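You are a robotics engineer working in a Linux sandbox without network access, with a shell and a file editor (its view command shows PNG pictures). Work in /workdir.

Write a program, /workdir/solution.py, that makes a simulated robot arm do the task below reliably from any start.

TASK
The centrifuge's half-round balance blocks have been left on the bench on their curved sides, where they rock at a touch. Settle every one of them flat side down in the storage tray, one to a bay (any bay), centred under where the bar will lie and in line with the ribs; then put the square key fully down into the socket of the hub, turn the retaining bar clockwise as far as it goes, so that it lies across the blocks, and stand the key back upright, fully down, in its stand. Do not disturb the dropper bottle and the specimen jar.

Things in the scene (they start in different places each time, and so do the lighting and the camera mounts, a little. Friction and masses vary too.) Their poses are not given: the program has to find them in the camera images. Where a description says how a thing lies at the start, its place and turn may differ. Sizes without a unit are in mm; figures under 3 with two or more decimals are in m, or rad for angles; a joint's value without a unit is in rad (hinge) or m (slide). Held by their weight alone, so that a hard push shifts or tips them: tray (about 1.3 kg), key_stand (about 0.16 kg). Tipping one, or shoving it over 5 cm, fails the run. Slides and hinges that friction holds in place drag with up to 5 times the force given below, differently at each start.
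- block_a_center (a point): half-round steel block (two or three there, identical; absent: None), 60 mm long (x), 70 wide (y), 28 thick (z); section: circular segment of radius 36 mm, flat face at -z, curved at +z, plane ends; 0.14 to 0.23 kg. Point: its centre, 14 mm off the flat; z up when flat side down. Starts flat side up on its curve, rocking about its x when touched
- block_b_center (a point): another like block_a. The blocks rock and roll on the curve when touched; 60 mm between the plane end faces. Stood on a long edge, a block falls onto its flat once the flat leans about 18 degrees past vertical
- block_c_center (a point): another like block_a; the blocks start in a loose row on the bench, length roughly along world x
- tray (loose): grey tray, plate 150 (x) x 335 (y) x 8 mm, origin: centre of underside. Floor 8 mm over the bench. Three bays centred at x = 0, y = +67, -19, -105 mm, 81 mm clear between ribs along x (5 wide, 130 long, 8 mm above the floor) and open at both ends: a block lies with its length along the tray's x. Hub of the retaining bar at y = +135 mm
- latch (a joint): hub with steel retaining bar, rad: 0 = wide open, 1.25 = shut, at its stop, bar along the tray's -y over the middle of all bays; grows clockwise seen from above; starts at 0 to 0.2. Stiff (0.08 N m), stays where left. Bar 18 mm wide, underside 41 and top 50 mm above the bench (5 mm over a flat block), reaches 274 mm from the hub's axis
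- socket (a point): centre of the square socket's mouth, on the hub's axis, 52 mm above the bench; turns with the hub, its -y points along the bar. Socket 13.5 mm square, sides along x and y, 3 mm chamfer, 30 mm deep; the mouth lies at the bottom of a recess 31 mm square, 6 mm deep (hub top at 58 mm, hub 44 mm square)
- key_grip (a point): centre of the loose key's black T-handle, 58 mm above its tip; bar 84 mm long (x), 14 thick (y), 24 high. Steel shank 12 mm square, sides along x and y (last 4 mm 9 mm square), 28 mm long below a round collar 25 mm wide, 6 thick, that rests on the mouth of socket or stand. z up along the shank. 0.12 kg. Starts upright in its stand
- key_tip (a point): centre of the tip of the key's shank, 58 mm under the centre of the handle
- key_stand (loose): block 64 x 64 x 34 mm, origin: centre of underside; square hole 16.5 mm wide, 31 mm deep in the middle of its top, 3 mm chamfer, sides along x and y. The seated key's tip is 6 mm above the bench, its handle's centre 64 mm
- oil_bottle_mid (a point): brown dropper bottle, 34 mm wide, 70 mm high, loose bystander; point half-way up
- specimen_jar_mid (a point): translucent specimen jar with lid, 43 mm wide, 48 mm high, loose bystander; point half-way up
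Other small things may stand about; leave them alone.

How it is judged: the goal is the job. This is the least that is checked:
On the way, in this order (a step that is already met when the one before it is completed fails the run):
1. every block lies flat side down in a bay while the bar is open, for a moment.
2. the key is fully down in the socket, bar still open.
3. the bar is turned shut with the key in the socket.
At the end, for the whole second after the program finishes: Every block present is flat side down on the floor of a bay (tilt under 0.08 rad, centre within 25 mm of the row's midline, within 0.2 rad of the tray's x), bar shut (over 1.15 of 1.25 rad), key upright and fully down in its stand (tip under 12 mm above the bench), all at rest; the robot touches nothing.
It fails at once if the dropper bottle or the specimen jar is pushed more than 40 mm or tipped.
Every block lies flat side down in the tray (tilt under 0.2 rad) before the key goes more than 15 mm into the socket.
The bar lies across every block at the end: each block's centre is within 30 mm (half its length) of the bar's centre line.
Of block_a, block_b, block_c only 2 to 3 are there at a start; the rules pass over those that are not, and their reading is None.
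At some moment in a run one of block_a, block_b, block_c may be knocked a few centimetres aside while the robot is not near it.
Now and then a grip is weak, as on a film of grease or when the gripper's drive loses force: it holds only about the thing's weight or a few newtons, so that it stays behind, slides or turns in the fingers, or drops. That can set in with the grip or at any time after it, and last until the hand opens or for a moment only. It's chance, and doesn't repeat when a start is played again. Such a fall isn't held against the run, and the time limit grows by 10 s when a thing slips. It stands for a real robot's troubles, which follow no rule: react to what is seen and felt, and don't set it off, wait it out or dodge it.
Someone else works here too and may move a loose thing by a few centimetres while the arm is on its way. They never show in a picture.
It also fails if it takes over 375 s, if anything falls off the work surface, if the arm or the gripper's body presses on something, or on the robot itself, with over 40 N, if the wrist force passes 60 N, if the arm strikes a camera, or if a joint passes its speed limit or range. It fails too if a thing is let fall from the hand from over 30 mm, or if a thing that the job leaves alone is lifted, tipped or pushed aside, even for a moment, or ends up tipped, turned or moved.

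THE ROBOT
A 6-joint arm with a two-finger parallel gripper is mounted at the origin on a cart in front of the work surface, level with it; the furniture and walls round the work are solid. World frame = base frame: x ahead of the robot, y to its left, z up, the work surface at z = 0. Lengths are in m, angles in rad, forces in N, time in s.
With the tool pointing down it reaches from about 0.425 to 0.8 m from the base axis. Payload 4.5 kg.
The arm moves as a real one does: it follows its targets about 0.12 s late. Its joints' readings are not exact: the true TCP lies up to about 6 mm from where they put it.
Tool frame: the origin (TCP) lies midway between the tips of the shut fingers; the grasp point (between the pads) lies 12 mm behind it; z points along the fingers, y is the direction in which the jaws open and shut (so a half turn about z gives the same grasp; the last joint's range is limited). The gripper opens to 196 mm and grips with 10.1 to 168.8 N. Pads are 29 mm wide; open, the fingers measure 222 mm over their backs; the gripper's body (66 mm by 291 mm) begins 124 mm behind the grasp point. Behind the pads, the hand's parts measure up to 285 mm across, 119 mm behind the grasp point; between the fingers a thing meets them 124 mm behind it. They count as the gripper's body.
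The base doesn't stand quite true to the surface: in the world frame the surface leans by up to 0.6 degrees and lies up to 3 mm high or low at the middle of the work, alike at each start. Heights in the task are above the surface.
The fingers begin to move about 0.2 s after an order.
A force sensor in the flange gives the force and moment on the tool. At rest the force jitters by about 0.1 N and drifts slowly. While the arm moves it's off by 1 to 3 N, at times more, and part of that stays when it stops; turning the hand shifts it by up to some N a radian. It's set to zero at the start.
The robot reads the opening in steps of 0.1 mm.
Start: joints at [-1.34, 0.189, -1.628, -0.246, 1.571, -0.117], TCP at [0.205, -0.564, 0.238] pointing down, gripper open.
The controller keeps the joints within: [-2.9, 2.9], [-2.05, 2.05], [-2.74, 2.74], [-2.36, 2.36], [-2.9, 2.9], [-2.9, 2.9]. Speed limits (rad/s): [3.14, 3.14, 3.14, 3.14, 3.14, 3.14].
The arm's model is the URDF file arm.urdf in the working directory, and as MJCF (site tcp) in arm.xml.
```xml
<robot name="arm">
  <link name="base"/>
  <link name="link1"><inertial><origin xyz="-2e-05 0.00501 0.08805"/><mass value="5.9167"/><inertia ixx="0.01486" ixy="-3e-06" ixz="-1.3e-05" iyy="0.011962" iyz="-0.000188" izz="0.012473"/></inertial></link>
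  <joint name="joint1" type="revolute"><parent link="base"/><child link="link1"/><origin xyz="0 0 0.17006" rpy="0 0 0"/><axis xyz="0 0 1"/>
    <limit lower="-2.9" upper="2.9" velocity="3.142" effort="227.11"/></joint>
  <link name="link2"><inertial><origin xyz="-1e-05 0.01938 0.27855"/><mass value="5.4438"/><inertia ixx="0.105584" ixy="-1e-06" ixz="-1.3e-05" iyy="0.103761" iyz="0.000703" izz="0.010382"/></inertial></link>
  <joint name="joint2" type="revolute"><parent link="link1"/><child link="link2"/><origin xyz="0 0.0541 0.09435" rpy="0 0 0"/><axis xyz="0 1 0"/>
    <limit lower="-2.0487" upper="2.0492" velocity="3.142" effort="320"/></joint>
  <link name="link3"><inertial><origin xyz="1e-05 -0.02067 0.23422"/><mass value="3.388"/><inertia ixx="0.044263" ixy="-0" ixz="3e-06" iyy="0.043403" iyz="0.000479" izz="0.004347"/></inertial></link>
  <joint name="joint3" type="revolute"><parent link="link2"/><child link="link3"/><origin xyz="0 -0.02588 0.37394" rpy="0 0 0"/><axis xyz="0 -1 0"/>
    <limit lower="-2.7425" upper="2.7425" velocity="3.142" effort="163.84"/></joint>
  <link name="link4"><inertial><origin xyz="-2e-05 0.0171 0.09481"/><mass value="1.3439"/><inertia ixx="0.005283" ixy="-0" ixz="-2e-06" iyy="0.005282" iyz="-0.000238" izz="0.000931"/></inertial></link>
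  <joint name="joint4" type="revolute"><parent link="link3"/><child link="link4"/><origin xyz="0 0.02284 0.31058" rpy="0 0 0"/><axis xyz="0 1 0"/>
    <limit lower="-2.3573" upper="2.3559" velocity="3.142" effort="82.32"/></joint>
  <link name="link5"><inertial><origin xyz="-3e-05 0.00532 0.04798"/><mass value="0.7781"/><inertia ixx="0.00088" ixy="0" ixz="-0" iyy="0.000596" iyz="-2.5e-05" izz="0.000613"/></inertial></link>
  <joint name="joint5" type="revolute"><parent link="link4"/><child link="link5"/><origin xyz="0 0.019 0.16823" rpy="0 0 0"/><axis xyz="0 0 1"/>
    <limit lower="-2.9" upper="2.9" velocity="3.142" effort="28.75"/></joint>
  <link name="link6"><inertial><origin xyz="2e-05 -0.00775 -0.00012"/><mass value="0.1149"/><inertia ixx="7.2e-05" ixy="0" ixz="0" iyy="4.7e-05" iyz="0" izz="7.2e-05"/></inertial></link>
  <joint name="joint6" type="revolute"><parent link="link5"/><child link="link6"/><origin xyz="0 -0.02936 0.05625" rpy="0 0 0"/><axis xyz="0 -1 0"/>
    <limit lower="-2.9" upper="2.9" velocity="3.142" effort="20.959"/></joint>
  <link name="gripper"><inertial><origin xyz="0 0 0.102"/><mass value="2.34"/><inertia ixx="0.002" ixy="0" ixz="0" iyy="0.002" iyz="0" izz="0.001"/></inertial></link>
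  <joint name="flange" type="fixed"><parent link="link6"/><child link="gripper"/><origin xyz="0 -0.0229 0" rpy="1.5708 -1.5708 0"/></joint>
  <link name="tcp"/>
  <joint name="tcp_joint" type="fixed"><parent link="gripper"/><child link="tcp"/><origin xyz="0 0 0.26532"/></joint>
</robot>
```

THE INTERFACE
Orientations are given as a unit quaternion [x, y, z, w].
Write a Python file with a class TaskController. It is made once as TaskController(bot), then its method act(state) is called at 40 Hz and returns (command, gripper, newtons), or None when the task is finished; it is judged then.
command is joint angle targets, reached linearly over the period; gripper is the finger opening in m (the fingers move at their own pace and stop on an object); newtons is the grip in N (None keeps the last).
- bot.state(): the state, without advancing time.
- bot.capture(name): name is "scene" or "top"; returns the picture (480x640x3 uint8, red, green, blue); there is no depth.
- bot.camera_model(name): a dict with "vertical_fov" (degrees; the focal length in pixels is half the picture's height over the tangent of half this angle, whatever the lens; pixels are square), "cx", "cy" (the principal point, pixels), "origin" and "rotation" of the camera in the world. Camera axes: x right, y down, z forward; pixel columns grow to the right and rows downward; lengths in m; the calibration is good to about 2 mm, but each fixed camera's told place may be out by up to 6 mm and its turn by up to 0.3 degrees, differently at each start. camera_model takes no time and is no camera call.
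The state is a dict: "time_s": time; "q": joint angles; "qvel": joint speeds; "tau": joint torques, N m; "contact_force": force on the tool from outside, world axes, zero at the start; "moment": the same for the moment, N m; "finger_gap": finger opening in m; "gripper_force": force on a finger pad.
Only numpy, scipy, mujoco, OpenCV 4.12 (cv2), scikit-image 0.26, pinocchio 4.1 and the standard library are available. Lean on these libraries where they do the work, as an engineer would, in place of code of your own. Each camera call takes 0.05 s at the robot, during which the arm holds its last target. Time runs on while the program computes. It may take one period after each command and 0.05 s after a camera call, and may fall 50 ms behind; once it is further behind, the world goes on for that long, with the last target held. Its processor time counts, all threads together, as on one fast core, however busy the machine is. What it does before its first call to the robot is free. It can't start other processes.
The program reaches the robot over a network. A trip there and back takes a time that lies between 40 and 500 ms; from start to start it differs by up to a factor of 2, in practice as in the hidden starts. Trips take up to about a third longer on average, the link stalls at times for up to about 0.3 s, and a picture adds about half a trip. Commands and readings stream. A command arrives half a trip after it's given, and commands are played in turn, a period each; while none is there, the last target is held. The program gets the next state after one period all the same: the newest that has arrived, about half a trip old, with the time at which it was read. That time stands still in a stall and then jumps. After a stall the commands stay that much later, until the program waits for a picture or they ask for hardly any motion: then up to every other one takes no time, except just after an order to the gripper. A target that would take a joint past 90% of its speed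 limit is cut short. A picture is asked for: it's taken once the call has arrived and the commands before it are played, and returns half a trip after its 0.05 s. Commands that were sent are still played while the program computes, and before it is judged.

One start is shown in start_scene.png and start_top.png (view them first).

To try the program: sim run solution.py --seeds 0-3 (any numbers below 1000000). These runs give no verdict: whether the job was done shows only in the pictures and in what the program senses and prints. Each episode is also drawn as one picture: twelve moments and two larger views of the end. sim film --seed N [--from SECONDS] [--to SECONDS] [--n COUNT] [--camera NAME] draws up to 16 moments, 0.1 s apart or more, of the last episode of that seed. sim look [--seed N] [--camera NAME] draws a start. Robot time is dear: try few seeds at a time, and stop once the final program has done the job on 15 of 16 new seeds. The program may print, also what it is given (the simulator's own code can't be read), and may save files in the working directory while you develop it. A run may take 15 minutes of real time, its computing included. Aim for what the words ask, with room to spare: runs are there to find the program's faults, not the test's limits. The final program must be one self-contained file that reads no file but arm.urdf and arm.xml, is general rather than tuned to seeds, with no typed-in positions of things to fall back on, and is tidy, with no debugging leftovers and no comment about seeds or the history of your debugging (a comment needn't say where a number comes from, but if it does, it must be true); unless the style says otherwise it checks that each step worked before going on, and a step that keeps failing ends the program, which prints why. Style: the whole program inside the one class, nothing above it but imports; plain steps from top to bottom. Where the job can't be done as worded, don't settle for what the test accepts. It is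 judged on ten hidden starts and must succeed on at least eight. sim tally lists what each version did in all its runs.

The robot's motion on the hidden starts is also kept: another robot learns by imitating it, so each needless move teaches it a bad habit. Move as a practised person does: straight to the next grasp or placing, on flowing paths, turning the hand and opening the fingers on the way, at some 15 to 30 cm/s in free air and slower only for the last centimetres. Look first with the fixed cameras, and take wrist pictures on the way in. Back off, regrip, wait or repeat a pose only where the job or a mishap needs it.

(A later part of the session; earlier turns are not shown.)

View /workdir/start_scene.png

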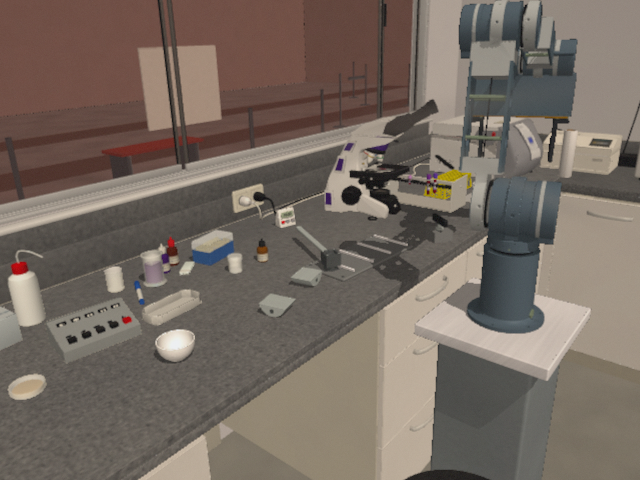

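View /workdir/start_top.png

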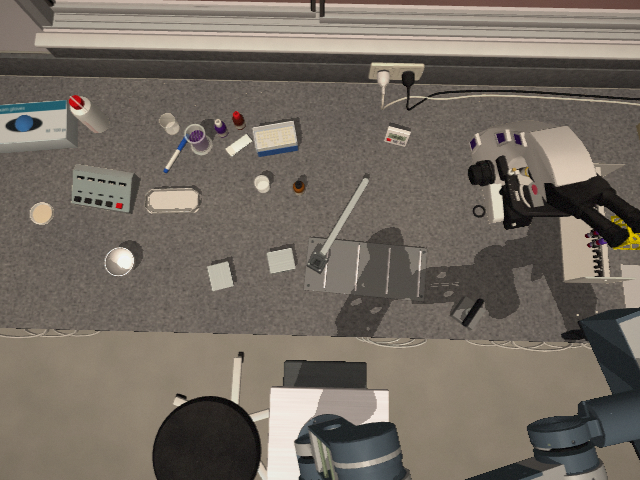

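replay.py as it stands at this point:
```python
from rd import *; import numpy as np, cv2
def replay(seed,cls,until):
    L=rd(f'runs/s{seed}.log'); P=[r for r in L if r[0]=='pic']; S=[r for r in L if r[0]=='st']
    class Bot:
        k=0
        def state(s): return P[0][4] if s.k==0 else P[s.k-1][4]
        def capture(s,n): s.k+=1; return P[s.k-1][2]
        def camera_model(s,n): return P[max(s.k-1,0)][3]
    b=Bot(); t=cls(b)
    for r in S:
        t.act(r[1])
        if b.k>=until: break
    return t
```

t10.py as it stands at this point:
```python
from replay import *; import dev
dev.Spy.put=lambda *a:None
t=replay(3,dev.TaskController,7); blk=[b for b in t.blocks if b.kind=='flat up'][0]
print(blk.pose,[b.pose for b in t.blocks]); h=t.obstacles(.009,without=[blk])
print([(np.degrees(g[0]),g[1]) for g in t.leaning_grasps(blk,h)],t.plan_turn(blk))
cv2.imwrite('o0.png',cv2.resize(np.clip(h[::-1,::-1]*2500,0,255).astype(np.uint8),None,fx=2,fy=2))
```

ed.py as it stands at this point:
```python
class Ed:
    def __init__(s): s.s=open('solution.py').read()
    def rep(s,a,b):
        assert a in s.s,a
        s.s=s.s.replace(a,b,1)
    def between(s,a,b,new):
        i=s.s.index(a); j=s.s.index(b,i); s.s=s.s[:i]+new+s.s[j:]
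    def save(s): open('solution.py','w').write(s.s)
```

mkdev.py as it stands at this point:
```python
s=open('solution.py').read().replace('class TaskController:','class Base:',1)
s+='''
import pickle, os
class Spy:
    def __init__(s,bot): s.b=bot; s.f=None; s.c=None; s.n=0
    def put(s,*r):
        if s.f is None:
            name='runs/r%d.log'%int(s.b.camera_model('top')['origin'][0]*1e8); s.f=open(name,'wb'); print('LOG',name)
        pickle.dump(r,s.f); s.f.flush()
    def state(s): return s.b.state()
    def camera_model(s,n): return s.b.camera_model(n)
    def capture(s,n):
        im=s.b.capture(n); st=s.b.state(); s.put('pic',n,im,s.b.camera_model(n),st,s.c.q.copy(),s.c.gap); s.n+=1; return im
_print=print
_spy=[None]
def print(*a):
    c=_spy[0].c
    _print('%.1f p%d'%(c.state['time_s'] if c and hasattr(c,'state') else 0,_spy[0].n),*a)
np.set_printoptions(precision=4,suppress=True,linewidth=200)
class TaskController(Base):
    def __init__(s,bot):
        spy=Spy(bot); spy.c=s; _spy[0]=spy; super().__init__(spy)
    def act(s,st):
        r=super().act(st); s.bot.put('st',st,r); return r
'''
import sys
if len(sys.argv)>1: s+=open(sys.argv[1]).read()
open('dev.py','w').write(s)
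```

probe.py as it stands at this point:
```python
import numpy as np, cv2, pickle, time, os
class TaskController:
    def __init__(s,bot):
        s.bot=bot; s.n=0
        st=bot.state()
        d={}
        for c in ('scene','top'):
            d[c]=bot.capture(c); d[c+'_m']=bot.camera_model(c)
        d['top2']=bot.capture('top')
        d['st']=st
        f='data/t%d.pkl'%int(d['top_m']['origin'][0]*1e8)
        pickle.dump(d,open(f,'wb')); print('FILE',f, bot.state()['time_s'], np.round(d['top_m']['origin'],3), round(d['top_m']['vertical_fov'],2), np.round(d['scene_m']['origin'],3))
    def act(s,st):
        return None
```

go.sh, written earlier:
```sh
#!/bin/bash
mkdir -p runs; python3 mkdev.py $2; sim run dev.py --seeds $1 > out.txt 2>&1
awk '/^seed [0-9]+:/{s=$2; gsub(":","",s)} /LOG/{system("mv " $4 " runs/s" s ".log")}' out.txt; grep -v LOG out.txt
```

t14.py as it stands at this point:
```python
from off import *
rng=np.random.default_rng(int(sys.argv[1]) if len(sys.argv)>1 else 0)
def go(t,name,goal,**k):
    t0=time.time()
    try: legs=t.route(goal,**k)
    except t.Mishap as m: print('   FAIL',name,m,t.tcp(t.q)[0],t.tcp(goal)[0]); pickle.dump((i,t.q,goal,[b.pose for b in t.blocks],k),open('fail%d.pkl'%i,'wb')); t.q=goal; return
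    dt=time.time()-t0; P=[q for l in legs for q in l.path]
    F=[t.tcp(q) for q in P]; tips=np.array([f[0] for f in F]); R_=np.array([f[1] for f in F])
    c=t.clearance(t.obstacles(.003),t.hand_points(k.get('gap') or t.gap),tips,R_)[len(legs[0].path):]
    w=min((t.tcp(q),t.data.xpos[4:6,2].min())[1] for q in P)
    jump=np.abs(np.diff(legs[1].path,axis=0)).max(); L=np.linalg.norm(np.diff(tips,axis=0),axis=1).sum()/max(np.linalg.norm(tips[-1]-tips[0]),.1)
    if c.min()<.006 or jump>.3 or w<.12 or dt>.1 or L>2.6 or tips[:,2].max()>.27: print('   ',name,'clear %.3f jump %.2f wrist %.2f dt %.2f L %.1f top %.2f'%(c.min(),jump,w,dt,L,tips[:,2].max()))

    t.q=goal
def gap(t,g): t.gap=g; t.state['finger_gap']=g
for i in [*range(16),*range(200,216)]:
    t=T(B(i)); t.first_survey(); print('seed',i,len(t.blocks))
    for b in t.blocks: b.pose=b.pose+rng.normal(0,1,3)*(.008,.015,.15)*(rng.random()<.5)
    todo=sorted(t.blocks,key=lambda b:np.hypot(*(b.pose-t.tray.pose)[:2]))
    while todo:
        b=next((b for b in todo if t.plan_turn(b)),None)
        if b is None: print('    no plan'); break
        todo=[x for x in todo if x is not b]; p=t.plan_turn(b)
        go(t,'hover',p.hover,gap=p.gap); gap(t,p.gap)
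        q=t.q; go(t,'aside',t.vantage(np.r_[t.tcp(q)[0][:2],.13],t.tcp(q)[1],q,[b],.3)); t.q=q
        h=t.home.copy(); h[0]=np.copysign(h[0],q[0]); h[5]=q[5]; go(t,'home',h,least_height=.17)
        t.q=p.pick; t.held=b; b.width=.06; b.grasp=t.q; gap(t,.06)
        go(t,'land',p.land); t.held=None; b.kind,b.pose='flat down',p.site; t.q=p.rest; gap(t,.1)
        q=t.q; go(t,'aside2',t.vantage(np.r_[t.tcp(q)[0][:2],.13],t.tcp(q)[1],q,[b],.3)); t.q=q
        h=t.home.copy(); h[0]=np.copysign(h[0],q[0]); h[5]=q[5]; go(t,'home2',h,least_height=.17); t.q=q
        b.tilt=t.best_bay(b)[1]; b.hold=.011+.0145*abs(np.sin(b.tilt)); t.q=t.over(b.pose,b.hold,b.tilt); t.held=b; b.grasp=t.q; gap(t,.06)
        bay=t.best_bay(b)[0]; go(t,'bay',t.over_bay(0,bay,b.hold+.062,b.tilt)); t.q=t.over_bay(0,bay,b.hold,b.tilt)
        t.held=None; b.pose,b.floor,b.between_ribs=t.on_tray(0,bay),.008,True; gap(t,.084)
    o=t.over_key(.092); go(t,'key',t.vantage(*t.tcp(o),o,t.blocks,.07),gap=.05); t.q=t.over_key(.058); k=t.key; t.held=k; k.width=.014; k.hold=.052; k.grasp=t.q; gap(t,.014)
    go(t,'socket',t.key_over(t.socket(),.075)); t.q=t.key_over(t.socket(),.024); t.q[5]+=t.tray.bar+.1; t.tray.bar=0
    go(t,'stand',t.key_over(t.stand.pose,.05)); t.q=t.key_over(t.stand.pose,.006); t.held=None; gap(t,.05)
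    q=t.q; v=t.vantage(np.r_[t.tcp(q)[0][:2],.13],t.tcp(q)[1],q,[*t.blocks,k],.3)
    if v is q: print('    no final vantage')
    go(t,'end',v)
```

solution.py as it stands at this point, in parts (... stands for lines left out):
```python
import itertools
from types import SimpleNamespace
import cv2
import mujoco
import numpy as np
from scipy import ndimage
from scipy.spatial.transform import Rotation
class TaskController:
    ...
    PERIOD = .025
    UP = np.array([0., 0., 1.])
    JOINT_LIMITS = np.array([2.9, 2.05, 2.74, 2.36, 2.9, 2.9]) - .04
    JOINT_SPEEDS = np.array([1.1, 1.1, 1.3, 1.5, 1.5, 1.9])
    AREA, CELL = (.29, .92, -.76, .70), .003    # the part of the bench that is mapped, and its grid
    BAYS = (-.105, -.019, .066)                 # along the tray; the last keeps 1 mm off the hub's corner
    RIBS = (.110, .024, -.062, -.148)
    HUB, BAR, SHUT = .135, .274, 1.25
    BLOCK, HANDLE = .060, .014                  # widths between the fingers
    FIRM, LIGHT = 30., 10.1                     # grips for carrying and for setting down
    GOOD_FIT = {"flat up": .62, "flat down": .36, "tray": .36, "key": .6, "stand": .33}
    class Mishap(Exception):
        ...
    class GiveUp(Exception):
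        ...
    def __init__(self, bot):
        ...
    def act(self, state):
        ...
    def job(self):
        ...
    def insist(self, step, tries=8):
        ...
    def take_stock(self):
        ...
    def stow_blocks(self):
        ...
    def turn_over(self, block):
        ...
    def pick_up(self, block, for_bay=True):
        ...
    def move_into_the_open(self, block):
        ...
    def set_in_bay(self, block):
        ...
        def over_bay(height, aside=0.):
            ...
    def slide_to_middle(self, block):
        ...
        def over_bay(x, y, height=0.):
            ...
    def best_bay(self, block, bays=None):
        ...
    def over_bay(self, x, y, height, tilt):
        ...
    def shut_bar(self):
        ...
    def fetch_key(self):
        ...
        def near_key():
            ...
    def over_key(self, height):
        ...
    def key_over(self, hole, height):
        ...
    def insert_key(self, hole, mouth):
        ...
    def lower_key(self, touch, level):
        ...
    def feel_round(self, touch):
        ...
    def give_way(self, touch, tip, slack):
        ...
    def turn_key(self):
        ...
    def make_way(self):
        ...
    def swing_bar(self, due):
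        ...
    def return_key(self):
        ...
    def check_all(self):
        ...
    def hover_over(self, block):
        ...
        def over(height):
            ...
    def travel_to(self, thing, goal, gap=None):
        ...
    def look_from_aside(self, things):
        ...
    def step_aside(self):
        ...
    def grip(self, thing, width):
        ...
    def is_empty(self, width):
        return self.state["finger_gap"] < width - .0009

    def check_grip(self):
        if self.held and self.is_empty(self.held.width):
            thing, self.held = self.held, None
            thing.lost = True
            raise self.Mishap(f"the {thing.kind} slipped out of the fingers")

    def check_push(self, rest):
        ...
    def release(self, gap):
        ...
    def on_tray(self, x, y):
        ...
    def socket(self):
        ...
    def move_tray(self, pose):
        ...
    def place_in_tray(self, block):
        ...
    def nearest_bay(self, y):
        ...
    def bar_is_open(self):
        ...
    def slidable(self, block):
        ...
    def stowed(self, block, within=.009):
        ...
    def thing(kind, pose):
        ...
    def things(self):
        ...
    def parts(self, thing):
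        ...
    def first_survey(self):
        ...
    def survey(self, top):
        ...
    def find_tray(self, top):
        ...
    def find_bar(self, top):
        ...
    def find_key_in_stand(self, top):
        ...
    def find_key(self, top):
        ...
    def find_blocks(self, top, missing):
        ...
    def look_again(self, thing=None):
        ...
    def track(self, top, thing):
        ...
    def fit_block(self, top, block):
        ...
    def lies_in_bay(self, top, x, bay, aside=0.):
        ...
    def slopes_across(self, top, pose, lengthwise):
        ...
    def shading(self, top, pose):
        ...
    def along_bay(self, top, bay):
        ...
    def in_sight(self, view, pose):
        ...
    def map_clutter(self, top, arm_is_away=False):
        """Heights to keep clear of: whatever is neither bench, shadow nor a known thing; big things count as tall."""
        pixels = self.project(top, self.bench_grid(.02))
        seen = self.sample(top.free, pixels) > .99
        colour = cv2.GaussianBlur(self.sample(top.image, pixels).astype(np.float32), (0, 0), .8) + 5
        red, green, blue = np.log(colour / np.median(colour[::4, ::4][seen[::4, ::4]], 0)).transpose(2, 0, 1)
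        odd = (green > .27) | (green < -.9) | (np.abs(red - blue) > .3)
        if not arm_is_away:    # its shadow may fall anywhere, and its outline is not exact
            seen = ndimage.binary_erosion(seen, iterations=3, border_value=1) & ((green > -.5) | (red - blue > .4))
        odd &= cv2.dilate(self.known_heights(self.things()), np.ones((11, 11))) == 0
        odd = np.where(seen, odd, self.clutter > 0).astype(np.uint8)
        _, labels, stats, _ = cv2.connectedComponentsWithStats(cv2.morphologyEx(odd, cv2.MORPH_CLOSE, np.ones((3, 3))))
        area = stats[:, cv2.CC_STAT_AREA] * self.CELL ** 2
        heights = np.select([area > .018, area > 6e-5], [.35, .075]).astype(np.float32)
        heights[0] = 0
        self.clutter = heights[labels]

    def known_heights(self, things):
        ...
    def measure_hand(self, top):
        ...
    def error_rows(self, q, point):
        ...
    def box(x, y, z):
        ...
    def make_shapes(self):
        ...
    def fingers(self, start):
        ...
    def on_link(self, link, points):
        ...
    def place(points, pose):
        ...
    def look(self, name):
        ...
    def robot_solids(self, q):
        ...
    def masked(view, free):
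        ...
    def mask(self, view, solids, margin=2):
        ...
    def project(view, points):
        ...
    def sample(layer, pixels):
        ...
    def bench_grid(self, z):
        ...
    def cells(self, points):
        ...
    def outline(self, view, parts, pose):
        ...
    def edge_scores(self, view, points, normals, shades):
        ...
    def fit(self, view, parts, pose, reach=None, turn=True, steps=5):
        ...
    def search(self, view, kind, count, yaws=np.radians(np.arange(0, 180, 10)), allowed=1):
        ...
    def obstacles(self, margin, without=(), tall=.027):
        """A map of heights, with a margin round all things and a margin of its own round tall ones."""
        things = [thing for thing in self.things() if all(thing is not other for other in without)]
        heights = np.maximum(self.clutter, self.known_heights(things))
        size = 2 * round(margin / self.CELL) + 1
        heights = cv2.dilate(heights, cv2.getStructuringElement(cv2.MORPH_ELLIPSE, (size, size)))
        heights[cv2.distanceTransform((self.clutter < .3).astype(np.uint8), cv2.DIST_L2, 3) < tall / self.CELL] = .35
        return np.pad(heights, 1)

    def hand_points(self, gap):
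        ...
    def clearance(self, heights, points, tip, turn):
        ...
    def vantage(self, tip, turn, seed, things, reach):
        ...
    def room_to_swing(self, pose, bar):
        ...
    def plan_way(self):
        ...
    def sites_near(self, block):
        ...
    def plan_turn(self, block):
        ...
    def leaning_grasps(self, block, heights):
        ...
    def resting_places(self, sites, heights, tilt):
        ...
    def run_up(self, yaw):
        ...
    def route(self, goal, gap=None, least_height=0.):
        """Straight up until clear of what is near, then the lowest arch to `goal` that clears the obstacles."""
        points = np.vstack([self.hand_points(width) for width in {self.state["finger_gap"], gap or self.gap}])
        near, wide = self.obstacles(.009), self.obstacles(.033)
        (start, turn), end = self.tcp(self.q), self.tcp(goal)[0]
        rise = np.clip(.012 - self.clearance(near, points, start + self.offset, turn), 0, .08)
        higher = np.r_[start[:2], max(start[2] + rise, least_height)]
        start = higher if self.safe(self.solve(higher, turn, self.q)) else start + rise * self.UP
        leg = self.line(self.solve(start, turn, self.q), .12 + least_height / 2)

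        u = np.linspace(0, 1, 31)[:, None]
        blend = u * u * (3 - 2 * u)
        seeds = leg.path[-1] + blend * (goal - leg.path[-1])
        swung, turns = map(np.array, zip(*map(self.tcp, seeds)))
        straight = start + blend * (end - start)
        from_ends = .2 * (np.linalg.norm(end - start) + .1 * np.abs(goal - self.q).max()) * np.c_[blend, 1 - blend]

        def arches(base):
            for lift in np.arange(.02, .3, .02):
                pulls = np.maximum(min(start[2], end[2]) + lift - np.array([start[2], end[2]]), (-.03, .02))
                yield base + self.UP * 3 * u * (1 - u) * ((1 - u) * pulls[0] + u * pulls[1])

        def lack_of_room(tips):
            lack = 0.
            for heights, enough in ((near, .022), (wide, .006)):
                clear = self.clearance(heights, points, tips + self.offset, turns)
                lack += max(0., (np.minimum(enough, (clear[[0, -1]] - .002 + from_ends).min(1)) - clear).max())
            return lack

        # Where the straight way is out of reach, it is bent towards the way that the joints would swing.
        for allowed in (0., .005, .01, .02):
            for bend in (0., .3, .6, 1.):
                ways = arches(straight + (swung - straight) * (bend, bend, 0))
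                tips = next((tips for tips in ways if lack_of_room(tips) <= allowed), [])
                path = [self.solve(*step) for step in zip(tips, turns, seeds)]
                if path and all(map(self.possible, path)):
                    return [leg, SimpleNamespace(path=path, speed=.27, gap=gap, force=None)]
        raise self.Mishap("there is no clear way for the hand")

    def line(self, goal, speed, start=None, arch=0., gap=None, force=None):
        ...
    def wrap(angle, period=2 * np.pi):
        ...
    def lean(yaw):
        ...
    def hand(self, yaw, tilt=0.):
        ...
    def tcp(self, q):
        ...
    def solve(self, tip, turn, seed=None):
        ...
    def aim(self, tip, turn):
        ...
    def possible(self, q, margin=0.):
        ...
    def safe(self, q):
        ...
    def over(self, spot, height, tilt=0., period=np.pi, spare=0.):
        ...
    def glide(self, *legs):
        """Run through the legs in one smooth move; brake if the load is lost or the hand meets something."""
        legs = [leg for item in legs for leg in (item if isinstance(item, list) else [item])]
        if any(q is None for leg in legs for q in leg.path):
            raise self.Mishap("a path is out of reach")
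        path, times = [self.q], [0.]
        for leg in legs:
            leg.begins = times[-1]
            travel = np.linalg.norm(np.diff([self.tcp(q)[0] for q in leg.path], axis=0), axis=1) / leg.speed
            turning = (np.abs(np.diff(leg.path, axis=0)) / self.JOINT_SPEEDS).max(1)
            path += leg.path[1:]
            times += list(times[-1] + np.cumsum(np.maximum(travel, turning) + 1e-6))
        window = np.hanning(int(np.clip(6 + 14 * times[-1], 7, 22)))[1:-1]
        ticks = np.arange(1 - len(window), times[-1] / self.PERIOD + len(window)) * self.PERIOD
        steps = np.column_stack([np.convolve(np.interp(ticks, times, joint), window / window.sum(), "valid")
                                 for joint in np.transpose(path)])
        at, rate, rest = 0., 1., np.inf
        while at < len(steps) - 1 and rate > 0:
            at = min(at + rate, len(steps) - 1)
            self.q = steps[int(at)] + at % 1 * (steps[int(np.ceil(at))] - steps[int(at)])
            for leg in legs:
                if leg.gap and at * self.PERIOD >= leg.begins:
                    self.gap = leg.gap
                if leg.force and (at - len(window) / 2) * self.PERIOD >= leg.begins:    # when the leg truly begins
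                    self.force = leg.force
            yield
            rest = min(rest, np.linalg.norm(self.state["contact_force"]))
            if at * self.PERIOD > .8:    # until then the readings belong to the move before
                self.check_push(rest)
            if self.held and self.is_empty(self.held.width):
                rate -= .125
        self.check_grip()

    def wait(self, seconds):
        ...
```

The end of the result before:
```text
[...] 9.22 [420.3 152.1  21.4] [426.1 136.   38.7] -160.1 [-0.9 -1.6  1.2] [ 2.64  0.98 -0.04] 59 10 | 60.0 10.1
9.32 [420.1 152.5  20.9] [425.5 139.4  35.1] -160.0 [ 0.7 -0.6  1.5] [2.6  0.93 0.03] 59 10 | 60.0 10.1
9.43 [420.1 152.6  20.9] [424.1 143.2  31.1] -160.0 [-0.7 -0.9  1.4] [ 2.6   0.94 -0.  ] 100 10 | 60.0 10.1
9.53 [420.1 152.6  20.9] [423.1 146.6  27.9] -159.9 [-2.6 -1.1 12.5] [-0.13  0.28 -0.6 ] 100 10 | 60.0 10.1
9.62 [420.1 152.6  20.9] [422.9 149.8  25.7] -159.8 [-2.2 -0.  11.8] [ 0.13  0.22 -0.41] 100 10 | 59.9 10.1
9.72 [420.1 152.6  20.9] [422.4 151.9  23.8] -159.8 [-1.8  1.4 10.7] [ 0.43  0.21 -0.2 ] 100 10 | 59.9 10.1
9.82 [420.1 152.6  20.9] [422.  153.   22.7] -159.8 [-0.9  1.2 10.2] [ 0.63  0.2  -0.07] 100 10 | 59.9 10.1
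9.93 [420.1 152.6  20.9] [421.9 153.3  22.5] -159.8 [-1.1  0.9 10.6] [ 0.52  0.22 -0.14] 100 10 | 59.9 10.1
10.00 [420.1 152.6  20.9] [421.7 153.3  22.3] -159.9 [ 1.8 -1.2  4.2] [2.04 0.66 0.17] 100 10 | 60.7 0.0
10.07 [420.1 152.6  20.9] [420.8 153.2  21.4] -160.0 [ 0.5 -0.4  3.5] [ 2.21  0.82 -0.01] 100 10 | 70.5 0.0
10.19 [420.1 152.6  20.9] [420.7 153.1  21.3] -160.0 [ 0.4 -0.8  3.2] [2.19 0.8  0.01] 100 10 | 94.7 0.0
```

```bash
cd /workdir && cat > t10.py <<'E'
from replay import *; import dev
dev.Spy.put=lambda *a:None
class C(dev.TaskController):
    def route(s,goal,**k):
        try: return dev.Base.route(s,goal,**k)
        except s.Mishap:
            print('from',s.q,s.tcp(s.q)[0],'to',goal,s.tcp(goal)[0],s.possible(goal),s.held.tilt,s.tray.pose,s.best_bay(s.held))
            for u in np.linspace(0,1,11):
                q=s.q+u*(goal-s.q); p,R_=s.tcp(q); print(p,s.possible(q),'%.3f %.3f'%tuple(s.clearance(s.obstacles(m),s.hand_points(.06),p,R_) for m in (.009,.033)))
            h=s.obstacles(.009); im=cv2.cvtColor(np.clip(h*2500,0,255).astype(np.uint8),8); p,R_=s.tcp(goal)
            for c in s.cells(s.hand_points(.06)@R_.T+p)+1: im[c[0],c[1]]=(0,0,255)
            cv2.imwrite('o0.png',cv2.resize(im[::-1,::-1],None,fx=2.5,fy=2.5,interpolation=0)); raise
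t=replay(306,C,99)
E
python3 t10.py
```

View /workdir/o0.png

```text
from [-0.8078  0.4499 -1.8314 -0.7105  1.5708  0.6269] [ 0.4809 -0.4015  0.081 ] to [-0.8566  0.4118 -1.895  -0.736   1.5708  0.5801] [ 0.4488 -0.4108  0.081 ] True -0.0 [ 0.4421 -0.3018  0.1341] (-0.105, np.float64(-0.0))
[ 0.4809 -0.4015  0.081 ] True 0.054 -0.138
[ 0.4777 -0.4026  0.081 ] True 0.054 0.054
[ 0.4744 -0.4036  0.081 ] True 0.054 -0.138
[ 0.4712 -0.4046  0.081 ] True 0.054 -0.138
[ 0.468  -0.4055  0.081 ] True 0.054 -0.138
[ 0.4648 -0.4065  0.081 ] True 0.054 -0.138
[ 0.4616 -0.4074  0.081 ] True 0.054 -0.138
[ 0.4584 -0.4083  0.081 ] True 0.054 -0.138
[ 0.4552 -0.4091  0.081 ] True 0.054 0.006
[ 0.452 -0.41   0.081] True 0.054 -0.005
[ 0.4488 -0.4108  0.081 ] True 0.054 -0.005
14.9 p5 there is no clear way for the hand
```

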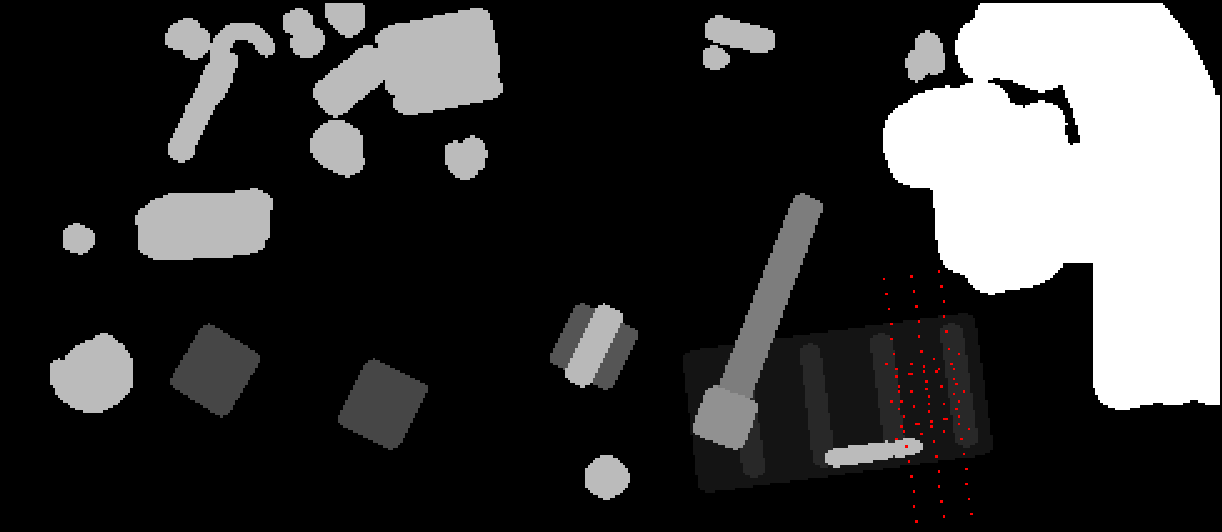

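```bash
cd /workdir && cat > p1.py <<'E'
from ed import *
e=Ed()
e.rep('''        return self.state["finger_gap"] < width - .0009
''','''        return self.state["finger_gap"] < width - .0009 and self.state["gripper_force"] < 1
''')
e.rep('''            if self.held and self.is_empty(self.held.width):
                rate -= .125
''','''            rate = min(rate + (-.125 if self.held and self.is_empty(self.held.width) else .125), 1.)
''')
e.rep('''        odd &= cv2.dilate(self.known_heights(self.things()), np.ones((11, 11))) == 0
        odd = np.where(seen, odd, self.clutter > 0).astype(np.uint8)
''','''        unknown = cv2.dilate(self.known_heights(self.things()), np.ones((11, 11))) == 0
        odd = (np.where(seen, odd, self.clutter > 0) & unknown).astype(np.uint8)
''')
e.rep("heights = np.maximum(self.clutter, self.known_heights(things))","heights = np.maximum(np.minimum(self.clutter, .1), self.known_heights(things))")
e.rep("        near, wide = self.obstacles(.009), self.obstacles(.033)\n","""        near = self.obstacles(.009)
        roomy, tight = [(near, .022), (self.obstacles(.033), .006)], [(self.obstacles(.006, tall=.012), .022)]
""")
e.rep("def lack_of_room(tips):","def lack_of_room(tips, maps):")
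e.rep("for heights, enough in ((near, .022), (wide, .006)):","for heights, enough in maps:")
e.rep("for allowed in (0., .005, .01, .02):","for maps, allowed in ((roomy, 0.), (roomy, .008), (tight, .005), (tight, .02)):")
e.rep("if lack_of_room(tips) <= allowed","if lack_of_room(tips, maps) <= allowed")
e.save()
E
python3 p1.py; python3 mkdev.py; python3 t10.py | tail -3; sim run probe.py --seeds 400-439 > o.txt; awk '/^seed [0-9]+:/{s=$2; gsub(":","",s)} /FILE/{system("mv " $2 " data/s" s ".pkl")}' o.txt
python3 - <<'E'
s=open('t14.py').read()
s=s.replace("[*range(16),*range(200,216)]","[*range(16),*range(200,216),*range(400,440)]")
s=s.replace("    todo=sorted(","    a=rng.random()*6.28; t.tray.pose=t.tray.pose+np.array([np.cos(a),np.sin(a),0])*.035*(rng.random()<.7)\n    todo=sorted(")
s=s.replace("        if b is None: print('    no plan'); break","""        if b is None:
            b=todo[-1]; h=t.obstacles(.075,without=[b]); S=t.sites_near(b); S=S[t.clearance(h,np.zeros((1,3)),S,np.eye(3))>=0]
            if not len(S): print('    NO SITE'); break
            go(t,'over',t.over(b.pose,.05),gap=.09); t.q=t.over(b.pose,.011); t.held=b; b.hold=.011; b.width=.06; b.grasp=t.q; gap(t,.06)
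            site=np.r_[S[0,:2],np.arctan2(S[0,1],S[0,0])]; go(t,'open',t.over(site,.026)); t.q=t.over(site,.009); t.held=None; b.pose=site; gap(t,.09)
            if not t.plan_turn(b): print('    STILL no plan'); break""")
s=s.replace("        bay=t.best_bay(b)[0]; go(t,'bay',t.over_bay(0,bay,b.hold+.062,b.tilt));","        bay=t.best_bay(b)[0]; go(t,'bay',t.over_bay(.02,bay+.02,b.hold+.062,b.tilt)); go(t,'bay2',t.over_bay(0,bay,b.hold+.062,b.tilt));")
body=s[s.index("    t=T(B(i))"):]
s=s[:s.index("    t=T(B(i))")]+"  try:\n"+body+"  except (T.Mishap,T.GiveUp) as m: print('    EXC',m,t.tray.pose)\n"
open('t14.py','w').write(s)
E
for s in 0 1 2 3; do (python3 t14.py $s | awk '/^seed/{s=$2;next}{print s,$0}' | grep -vE "clear 0.009" > st$s.txt) & done; wait; cat st[0-3].txt
```

```text
14     bay clear -0.138 jump 0.05 wrist 0.33 dt 0.01 L 1.0 top 0.09
14     bay2 clear -0.058 jump 0.03 wrist 0.40 dt 0.01 L 2.2 top 0.18
203     over clear -0.025 jump 0.05 wrist 0.34 dt 0.02 L 1.1 top 0.11
400     key clear -0.122 jump 0.04 wrist 0.34 dt 0.12 L 1.1 top 0.10
400     socket clear -0.115 jump 0.09 wrist 0.38 dt 0.07 L 1.1 top 0.13
400     stand clear -0.110 jump 0.03 wrist 0.39 dt 0.07 L 1.1 top 0.12
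420     key clear -0.127 jump 0.03 wrist 0.34 dt 0.01 L 1.2 top 0.13
420     socket clear -0.081 jump 0.04 wrist 0.38 dt 0.01 L 1.2 top 0.17
400     key clear -0.122 jump 0.04 wrist 0.34 dt 0.13 L 1.1 top 0.10
400     socket clear -0.113 jump 0.09 wrist 0.38 dt 0.07 L 1.1 top 0.13
400     stand clear -0.103 jump 0.03 wrist 0.39 dt 0.07 L 1.1 top 0.14
420     key clear -0.127 jump 0.03 wrist 0.34 dt 0.01 L 1.2 top 0.13
420     socket clear -0.081 jump 0.04 wrist 0.38 dt 0.01 L 1.2 top 0.17
400     key clear -0.122 jump 0.03 wrist 0.34 dt 0.12 L 1.1 top 0.10
400     socket clear -0.113 jump 0.09 wrist 0.38 dt 0.07 L 1.1 top 0.13
420     key clear -0.127 jump 0.04 wrist 0.34 dt 0.02 L 1.2 top 0.13
420     socket clear -0.081 jump 0.04 wrist 0.38 dt 0.01 L 1.2 top 0.17
400     key clear -0.122 jump 0.03 wrist 0.34 dt 0.12 L 1.1 top 0.10
400     socket clear -0.115 jump 0.09 wrist 0.38 dt 0.07 L 1.1 top 0.13
420     key clear -0.127 jump 0.03 wrist 0.34 dt 0.01 L 1.2 top 0.13
420     socket clear -0.081 jump 0.04 wrist 0.38 dt 0.01 L 1.2 top 0.17
Traceback (most recent call last):
  File "/workdir/t10.py", line 13, in <module>
    t=replay(306,C,99)
  File "/workdir/replay.py", line 11, in replay
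    t.act(r[1])
    ~~~~~^^^^^^
  File "/workdir/dev.py", line 1303, in act
    r=super().act(st); s.bot.put('st',st,r); return r
  File "/workdir/dev.py", line 57, in act
    if next(self.script, "done") == "done":
       ~~~~^^^^^^^^^^^^^^^^^^^^^
  File "/workdir/dev.py", line 66, in job
    yield from self.insist(self.stow_blocks)
  File "/workdir/dev.py", line 80, in insist
    return (yield from step())
            ^^^^^^^^^^^^^^^^^
  File "/workdir/dev.py", line 122, in stow_blocks
    yield from self.set_in_bay(block)
  File "/workdir/dev.py", line 187, in set_in_bay
    yield from self.travel_to(self.tray, lambda: over_bay(.062, -.008))
  File "/workdir/dev.py", line 450, in travel_to
    yield from self.look_again(thing)
  File "/workdir/dev.py", line 662, in look_again
    top = self.look("top")
  File "/workdir/dev.py", line 870, in look
    image, camera = self.bot.capture(name), self.bot.camera_model(name)
                    ~~~~~~~~~~~~~~~~^^^^^^
  File "/workdir/dev.py", line 1292, in capture
    im=s.b.capture(n); st=s.b.state(); s.put('pic',n,im,s.b.camera_model(n),st,s.c.q.copy(),s.c.gap); s.n+=1; return im
  File "/workdir/replay.py", line 7, in capture
    def capture(s,n): s.k+=1; return P[s.k-1][2]
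                                     ~^^^^^^^
IndexError: list index out of range
```

```bash
cd /workdir && wc solution.py && cat solution.py | sed -n 1,420p
```

```bash
cd /workdir && sed -n 420,820p solution.py
```

```bash
cd /workdir && sed -n '820,$p' solution.py; cat t14.py; cat go.sh; cat ends.py
```

```text
 1280  8128 70935 solution.py
import itertools
from types import SimpleNamespace

import cv2
import mujoco
import numpy as np
from scipy import ndimage
from scipy.spatial.transform import Rotation


class TaskController:
    """Turns the balance blocks over, stows them, shuts the bar with the key and puts the key back.

    The steps are generators that yield once per control period. Things are placed in the world as the
    top camera sees it, by (x, y, yaw). The arm is stiff, so whatever is set down is held lightly and
    gives way in the fingers.
    """

    PERIOD = .025
    UP = np.array([0., 0., 1.])
    JOINT_LIMITS = np.array([2.9, 2.05, 2.74, 2.36, 2.9, 2.9]) - .04
    JOINT_SPEEDS = np.array([1.1, 1.1, 1.3, 1.5, 1.5, 1.9])
    AREA, CELL = (.29, .92, -.76, .70), .003    # the part of the bench that is mapped, and its grid
    BAYS = (-.105, -.019, .066)                 # along the tray; the last keeps 1 mm off the hub's corner
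    RIBS = (.110, .024, -.062, -.148)
    HUB, BAR, SHUT = .135, .274, 1.25
    BLOCK, HANDLE = .060, .014                  # widths between the fingers
    FIRM, LIGHT = 30., 10.1                     # grips for carrying and for setting down
    GOOD_FIT = {"flat up": .62, "flat down": .36, "tray": .36, "key": .6, "stand": .33}

    class Mishap(Exception):
        """A step did not work; it is tried again after a fresh look."""

    class GiveUp(Exception):
        """The job cannot be finished."""

    def __init__(self, bot):
        cv2.setNumThreads(1)
        self.model = mujoco.MjModel.from_xml_path("arm.xml")
        self.data = mujoco.MjData(self.model)
        self.make_shapes()
        # Errors of the joint readings, the top camera's place and its turn, with their covariance.
        self.errors = np.zeros(12)
        self.doubt = np.diag(np.r_[.007, [.004] * 5, [.004] * 3, [.003] * 3] ** 2)
        self.offset = np.zeros(3)
        self.held = None
        self.snags = []             # points where the bar was stopped short
        self.drawn = np.zeros(3)    # how far the tray has been drawn aside
        self.bot = bot
        self.state = bot.state()
        self.q, self.gap, self.force = np.array(self.state["q"]), self.state["finger_gap"], self.FIRM
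        self.home = self.q.copy()
        self.script = self.job()

    def act(self, state):
        self.state = state
        if next(self.script, "done") == "done":
            return None
        return self.q, self.gap, self.force

    # ---------------------------------------------------------------- the job

    def job(self):
        try:
            self.first_survey()
            yield from self.insist(self.stow_blocks)
            yield from self.insist(self.shut_bar)
            yield from self.insist(self.return_key)
            yield from self.insist(self.check_all)
            print("Done: the blocks are under the bar and the key is in its stand.")
        except (self.GiveUp, self.Mishap) as why:
            print("Stopped:", why)

    def insist(self, step, tries=8):
        """Do a step; after a mishap see how things stand, and go on from there."""
        for attempt in range(tries):
            try:
                if attempt:
                    yield from self.take_stock()
                return (yield from step())
            except self.Mishap as mishap:
                print(f"{step.__name__}: {mishap}")
        raise self.GiveUp(f"{step.__name__} failed {tries} times")

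    def take_stock(self):
        """Look for a lost thing from close by, once; else move out of the picture and find everything anew."""
        if self.held is self.key and self.key.floor:
            yield from self.release(.05)
        lost = [thing for thing in self.things() if thing.lost]
        if len(lost) == 1 and not lost[0].sought:
            lost[0].sought = True
            yield from self.look_from_aside(lost)
            if lost[0].lost and lost[0].kind.startswith("flat"):
                self.find_blocks(self.top, lost)
            if not any(thing.lost for thing in self.things()):
                return
        yield from self.step_aside()
        self.survey(self.look("top"))

    def stow_blocks(self):
        for _ in range(4 * len(self.blocks)):
            if any(block.lost for block in self.blocks):
                raise self.Mishap("a block is no longer where it was")
            waiting = [block for block in self.blocks if not self.stowed(block)]
            if not waiting:
                return
            if self.held:
                yield from self.set_in_bay(self.held)
                continue
            waiting.sort(key=lambda block: np.hypot(*(block.pose - self.tray.pose)[:2]))
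            block = next((b for b in waiting if b.kind == "flat down" or self.plan_turn(b)), None)
            if block is None:
                yield from self.move_into_the_open(waiting[-1])
            elif self.slidable(block):
                yield from self.slide_to_middle(block)
            else:
                if block.kind == "flat up":
                    yield from self.turn_over(block)
                else:
                    yield from self.hover_over(block)
                yield from self.pick_up(block)
                yield from self.set_in_bay(block)
        raise self.Mishap("the blocks do not stay in their bays")

    def turn_over(self, block):
        """Take a block by its ends with the hand leaning one way, and lay it down leaning the other way."""
        plan = self.plan_turn(block)
        for _ in range(4):
            if plan is None:
                raise self.Mishap("there is no room to turn a block over")
            yield from self.glide(self.route(plan.hover, gap=plan.gap))
            yield from self.look_again(block)
            plan = self.plan_turn(block)
            if plan and np.abs(plan.hover - self.q).max() < .12:
                break
        else:
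            raise self.Mishap("the block does not stay put")
        yield from self.glide(self.line(plan.pick, .11, gap=plan.gap))
        yield from self.grip(block, self.BLOCK)

        # The low edge meets the bench on the last stretch, and the block rolls on over it in the fingers.
        yield from self.glide(self.route(plan.land), self.line(plan.rest, .05, plan.land, force=self.LIGHT))
        yield from self.release(.1)
        block.kind, block.pose, block.floor = "flat down", plan.site, 0.
        yield from self.wait(.15)
        top = self.look("top")
        self.measure_hand(top)
        if not self.track(top, block):
            block.lost = True
            raise self.Mishap("the block did not fall onto its flat")

    def pick_up(self, block, for_bay=True):
        """Bring the open hand round a block and grip its ends, upright or leaning as its bay needs."""
        block.tilt = self.best_bay(block)[1] if for_bay else 0.
        block.hold = .011 + .0145 * abs(np.sin(block.tilt))
        tip, turn = self.tcp(self.over(block.pose, block.floor + block.hold, block.tilt))
        clear = self.clearance(self.obstacles(.004, without=[block]), self.hand_points(.09), tip + self.offset, turn)
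        block.hold += np.clip(.004 - clear, 0, .009)    # higher up if a finger comes down over a rib
        grasp = self.over(block.pose, block.floor + block.hold, block.tilt)
        yield from self.glide(self.line(grasp, .12, arch=.006))
        yield from self.grip(block, self.BLOCK)

    def move_into_the_open(self, block):
        """Move a block that the hand cannot lean over to a free spot, its length towards the robot."""
        heights = self.obstacles(.075, without=[block])
        sites = self.sites_near(block)
        sites = sites[self.clearance(heights, np.zeros((1, 3)), sites, np.eye(3)) >= 0]
        if not len(sites):
            raise self.Mishap("there is no room to turn a block over")
        site = np.r_[sites[0, :2], np.arctan2(sites[0, 1], sites[0, 0])]
        yield from self.hover_over(block)
        yield from self.pick_up(block, for_bay=False)
        above = self.over(site, block.hold + .015)
        yield from self.glide(self.route(above),
                              self.line(self.over(site, block.hold - .002), .03, above, force=self.LIGHT))
        yield from self.release(.09)
        block.pose, block.floor = site, 0.

    def set_in_bay(self, block):
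        """Set a block down in a free bay: in the middle, or at the near end if the bar is already shut."""
        def over_bay(height, aside=0.):
            bay = self.best_bay(block)[0]
            return self.over_bay(x, bay + aside * (bay == self.BAYS[-1]), block.hold + height, block.tilt)

        x = 0. if self.bar_is_open() else np.copysign(.066, self.place_in_tray(block)[0])
        # The way down into the bay next to the hub keeps a little aside of it.
        yield from self.travel_to(self.tray, lambda: over_bay(.062, -.008))
        bay, near, low = self.best_bay(block)[0], over_bay(.028, -.008), over_bay(.013)
        yield from self.glide(self.line(near, .12), self.line(low, .07, near),
                              self.line(over_bay(-.002), .03, low, force=self.LIGHT))
        yield from self.release(.072 if x else .084)
        block.pose, block.floor = self.on_tray(x, bay), .008
        block.kind, block.between_ribs, block.checked = "flat down", True, False

    def slide_to_middle(self, block):
        """Slide a knocked block back to the middle of its bay, with a finger on either side of the bar's line."""
        def over_bay(x, y, height=0.):
            clear_of_hub = bay - .014 * (bay == self.BAYS[-1])
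            return self.over_bay(x, clear_of_hub + y, .011 + .0145 * abs(np.sin(tilt)) + height, tilt)

        x, y, yaw = self.place_in_tray(block)
        bay = self.nearest_bay(y)
        tilt = self.best_bay(block, [bay])[1]
        near = np.clip(x / 2, -.012, .012)    # where the fingers can shut without touching the bar
        far = np.clip(near, x - .045, x + .045)
        gap = .088 + 2 * abs(x - far) + .04 * abs(yaw)
        above, down = over_bay(far, y - bay, .056), over_bay(far, y - bay)
        yield from self.glide(self.route(above, gap=gap), self.line(down, .08, above),
                              self.line(over_bay(near, y - bay), .05, down))
        yield from self.grip(block, self.BLOCK)
        self.held = None    # it stays on the floor of its bay
        yield from self.glide(self.line(over_bay(0, 0), .05))
        yield from self.release(.084)
        block.pose, block.between_ribs, block.checked = self.on_tray(0, bay), True, False

    def best_bay(self, block, bays=None):
        """A free bay, and the least tilt that keeps the gripper's body clear of tall things there."""
        if bays is None:
            taken = [self.place_in_tray(other)[1] for other in self.blocks if other is not block]
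            bays = [y for y in self.BAYS if all(abs(y - at) > .06 for at in taken)]
        if not bays:
            raise self.Mishap("no bay is free")
        heights, body = self.obstacles(0), self.hand_points(0)
        body = body[body[:, 2] < -.13]
        for tilt in [abs(block.tilt)] if block is self.held else (0., .25, .45, .6):
            for bay in bays:
                spot = self.on_tray(0, bay)
                if self.clearance(heights, body, np.r_[spot[:2], .02], self.hand(spot[2], tilt)) > .01:
                    # The hand leans towards the hub, which is its left or its right.
                    heading = self.tcp(self.over(spot, .02))[1][:2, 1]
                    return bay, np.copysign(tilt, heading @ (np.cos(spot[2]), np.sin(spot[2])))
        raise self.GiveUp("the hand has no room over a free bay")

    def over_bay(self, x, y, height, tilt):
        spot = self.on_tray(x, y) + (0, 0, np.pi * (tilt < 0))
        return self.over(spot, .008 + height, tilt, period=2 * np.pi if tilt else np.pi)

    def shut_bar(self):
        while not (self.held and self.key.floor):
            if not self.held:
                yield from self.fetch_key()
                continue
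            if self.key.tried:    # it may sit askew in the fingers: the stand sets it straight
                yield from self.return_key()
                continue
            yield from self.travel_to(self.tray, lambda: self.key_over(self.socket(), .075))
            self.key.tried = True
            if all(self.stowed(block, within=.02) for block in self.blocks):
                yield from self.insert_key(self.socket(), mouth=.052)
                self.key.floor = .018
        yield from self.turn_key()

    def fetch_key(self):
        """Take the key; while the bar is open, only after seeing all blocks in their bays on the way."""
        def near_key():
            over = self.over_key(.092)
            return self.vantage(*self.tcp(over), over, self.blocks, .07)

        key = self.key
        while self.bar_is_open():
            yield from self.stow_blocks()
            yield from self.travel_to(key, near_key, .05)
            if not all(block.checked for block in self.blocks):
                yield from self.look_from_aside(self.blocks)
                yield from self.travel_to(key, lambda: self.over_key(.092))
            if all(map(self.stowed, self.blocks)):
                break
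        else:
            yield from self.travel_to(key, lambda: self.over_key(.092), .05)
        above = self.over_key(.084)
        yield from self.glide(self.line(above, .15), self.line(self.over_key(.058), .08, above))
        yield from self.grip(key, self.HANDLE)
        key.hold = .052

    def over_key(self, height):
        spare = self.tray.bar + .45 if self.key.floor else 0.
        return self.over(self.key.pose + (0, 0, np.pi / 2), self.key.floor + height, spare=spare)

    def key_over(self, hole, height):
        """Joints that hold the key's tip at a height over a square hole, with room left to shut the bar."""
        return self.over(hole, height + self.key.hold, period=np.pi / 2, spare=self.tray.bar + .45)

    def insert_key(self, hole, mouth):
        """Lower the key into a hole; whenever its tip or its shank stands on the rim, feel round for the way in."""
        yield from self.glide(self.line(self.key_over(hole, mouth + .005), .06, force=self.FIRM))
        readings = []
        for _ in range(6):
            yield
            readings.append(self.state["contact_force"])
        tip, turn = self.tcp(self.q)
        touch = SimpleNamespace(tip=tip, turn=turn, rest=np.mean(readings, 0), push=np.zeros(3))
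        for _ in range(5):
            depth = yield from self.lower_key(touch, mouth + self.key.hold)
            if depth > .02:
                # Take the load off before the grip is firm again.
                touch.tip[2] = self.tcp(self.state["q"])[0][2]
                yield from self.glide(self.line(self.solve(touch.tip, turn, self.q), .05))
                self.key.hold = touch.tip[2] - (mouth - .028)
                return
            yield from self.feel_round(touch)
        raise self.Mishap("the key does not go in")

    def lower_key(self, touch, level):
        """Go down until the key is stopped; returns how far the fingertips then are under `level`."""
        speed = 0.
        while True:
            depth = level - touch.tip[2]
            if depth > .037:
                raise self.Mishap("the key met nothing where it should come to rest")
            if touch.push[2] > (4 if depth < .01 else 6):
                return level - self.tcp(self.state["q"])[0][2]
            if depth > .019:
                self.force = self.LIGHT
            speed += .3 * (np.interp(depth, (.007, .016, .022, .025), (.006, .018, .025, .009)) - speed)
            touch.tip[2] -= speed * self.PERIOD
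            yield from self.give_way(touch, touch.tip, 2.)

    def feel_round(self, touch):
        """Slide the lightly pressed key along a widening spiral until it sinks."""
        self.force = self.FIRM
        level = self.tcp(self.state["q"])[0][2]
        radius = angle = 0.
        for _ in range(round(14 / self.PERIOD)):
            at = self.tcp(self.state["q"])[0]
            if at[2] < level - .001:
                touch.tip[:2] = at[:2]
                return
            if radius > .0035 and np.hypot(*touch.push[:2]) > 6:    # against a wall: begin anew, further from it
                radius = .001
            swept = .007 * self.PERIOD / max(radius, .001)
            angle += swept
            radius = min(radius + (.0016 if radius < .0033 else .0033) * swept / (2 * np.pi), .008)
            touch.tip[2] += (touch.push[2] - 8) * .0003 * self.PERIOD
            yield from self.give_way(touch, touch.tip + radius * np.array([np.cos(angle), np.sin(angle), 0]), 4.)
        raise self.Mishap("the key does not find the hole")

    def give_way(self, touch, tip, slack):
        """One period of a move by touch: go to `tip`, and drift with any sideways push over `slack`."""
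        self.q = self.solve(tip, touch.turn, self.q)
        yield
        self.check_grip()
        touch.push += .5 * (self.state["contact_force"] - touch.rest - touch.push)
        sideways = np.hypot(*touch.push[:2])
        if sideways > slack:
            touch.tip[:2] += touch.push[:2] * (1 - slack / sideways) * .0004 * self.PERIOD

    def turn_key(self):
        """Turn the bar clockwise to its stop, past anything that stands in the way of its tip."""
        yield from self.wait(.15)
        due = self.tray.bar
        for _ in range(4):
            due -= yield from self.make_way()
            turned, felt = yield from self.swing_bar(due)
            if not felt:
                raise self.Mishap("the bar's stop was not felt")
            if turned > due:
                self.tray.bar = 0.
                return
            due -= turned - .15
            self.tray.bar = due + .2
            self.snags.append(self.place([(0, -self.BAR + .014, 0)], self.socket() - (0, 0, .05))[0])
            print("The bar has met something on its way.")
        raise self.GiveUp("the bar's way stays blocked")

    def make_way(self):
        """If the bar cannot pass something, draw the tray a little aside by the key; returns the tray's turn."""
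        pose = self.plan_way()
        shift = self.place([(0, self.HUB, 0)], pose)[0] - self.place([(0, self.HUB, 0)], self.tray.pose)[0]
        if not shift.any():
            return 0.
        print(f"Something stands in the bar's way: drawing the hub aside by {1000 * np.linalg.norm(shift):.0f} mm.")
        tip, turn = self.tcp(self.q)
        beyond = self.solve(tip + shift * (1 + .003 / np.linalg.norm(shift)), turn, self.q)    # the key has play
        yield from self.glide(self.line(beyond, .05, force=1.5 * self.FIRM),
                              self.line(self.solve(tip + shift, turn, beyond), .015, beyond))
        change = pose - self.tray.pose
        self.drawn = self.drawn + change
        self.move_tray(pose)
        return change[2]

    def swing_bar(self, due):
        """Turn until the bar is stopped, then ease back; returns the hand's turn and whether a stop was felt."""
        self.force = 25.
        start, rest = self.q[5], self.state["moment"][2]
        tight = [bar for bar in np.arange(0, due + .2, .1) if self.room_to_swing(self.tray.pose, bar) < .03]
        slow_until = due + .34 - min(tight, default=np.inf)
        drags, speed, felt = [0.], 0., False
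        while not felt and self.q[5] - start < due + .5 and self.state["finger_gap"] < self.HANDLE + .002:
            sent = self.q[5] - start
            speed = min(max(4 * (due + .14 - sent), .2), speed + .06, .35 if sent < slow_until else .9)
            self.q = self.q + np.r_[np.zeros(5), speed * self.PERIOD]
            yield
            self.check_grip()
            turned, torque = self.state["q"][5] - start, self.state["moment"][2] - rest
            if turned < due - .05:
                drags.append(torque)
            felt = torque > (.7 if turned < due - .05 else np.median(drags[-12:]) + .15)
        yield from self.glide(self.line(np.r_[self.q[:5], start + turned - .15], .02, force=self.FIRM))
        return turned, felt

    def return_key(self):
        if not self.held:
            if self.key.floor == 0:
                return
            yield from self.fetch_key()
        self.key.floor = 0.
        yield from self.travel_to(self.stand, lambda: self.key_over(self.stand.pose, .05))
        yield from self.insert_key(self.stand.pose, mouth=.034)
        yield from self.release(.05)
        turn = self.tcp(self.q)[1]
        self.key.pose = np.r_[self.stand.pose[:2], np.arctan2(turn[1, 0], turn[0, 0])]

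    def check_all(self):
        """Withdraw until the top camera sees the result, and put right what has been knocked since."""
        for _ in range(4):
            things = [*self.blocks, self.key]
            for thing in things:
                thing.checked = False
            yield from self.look_from_aside(things)
            self.find_bar(self.top)
```

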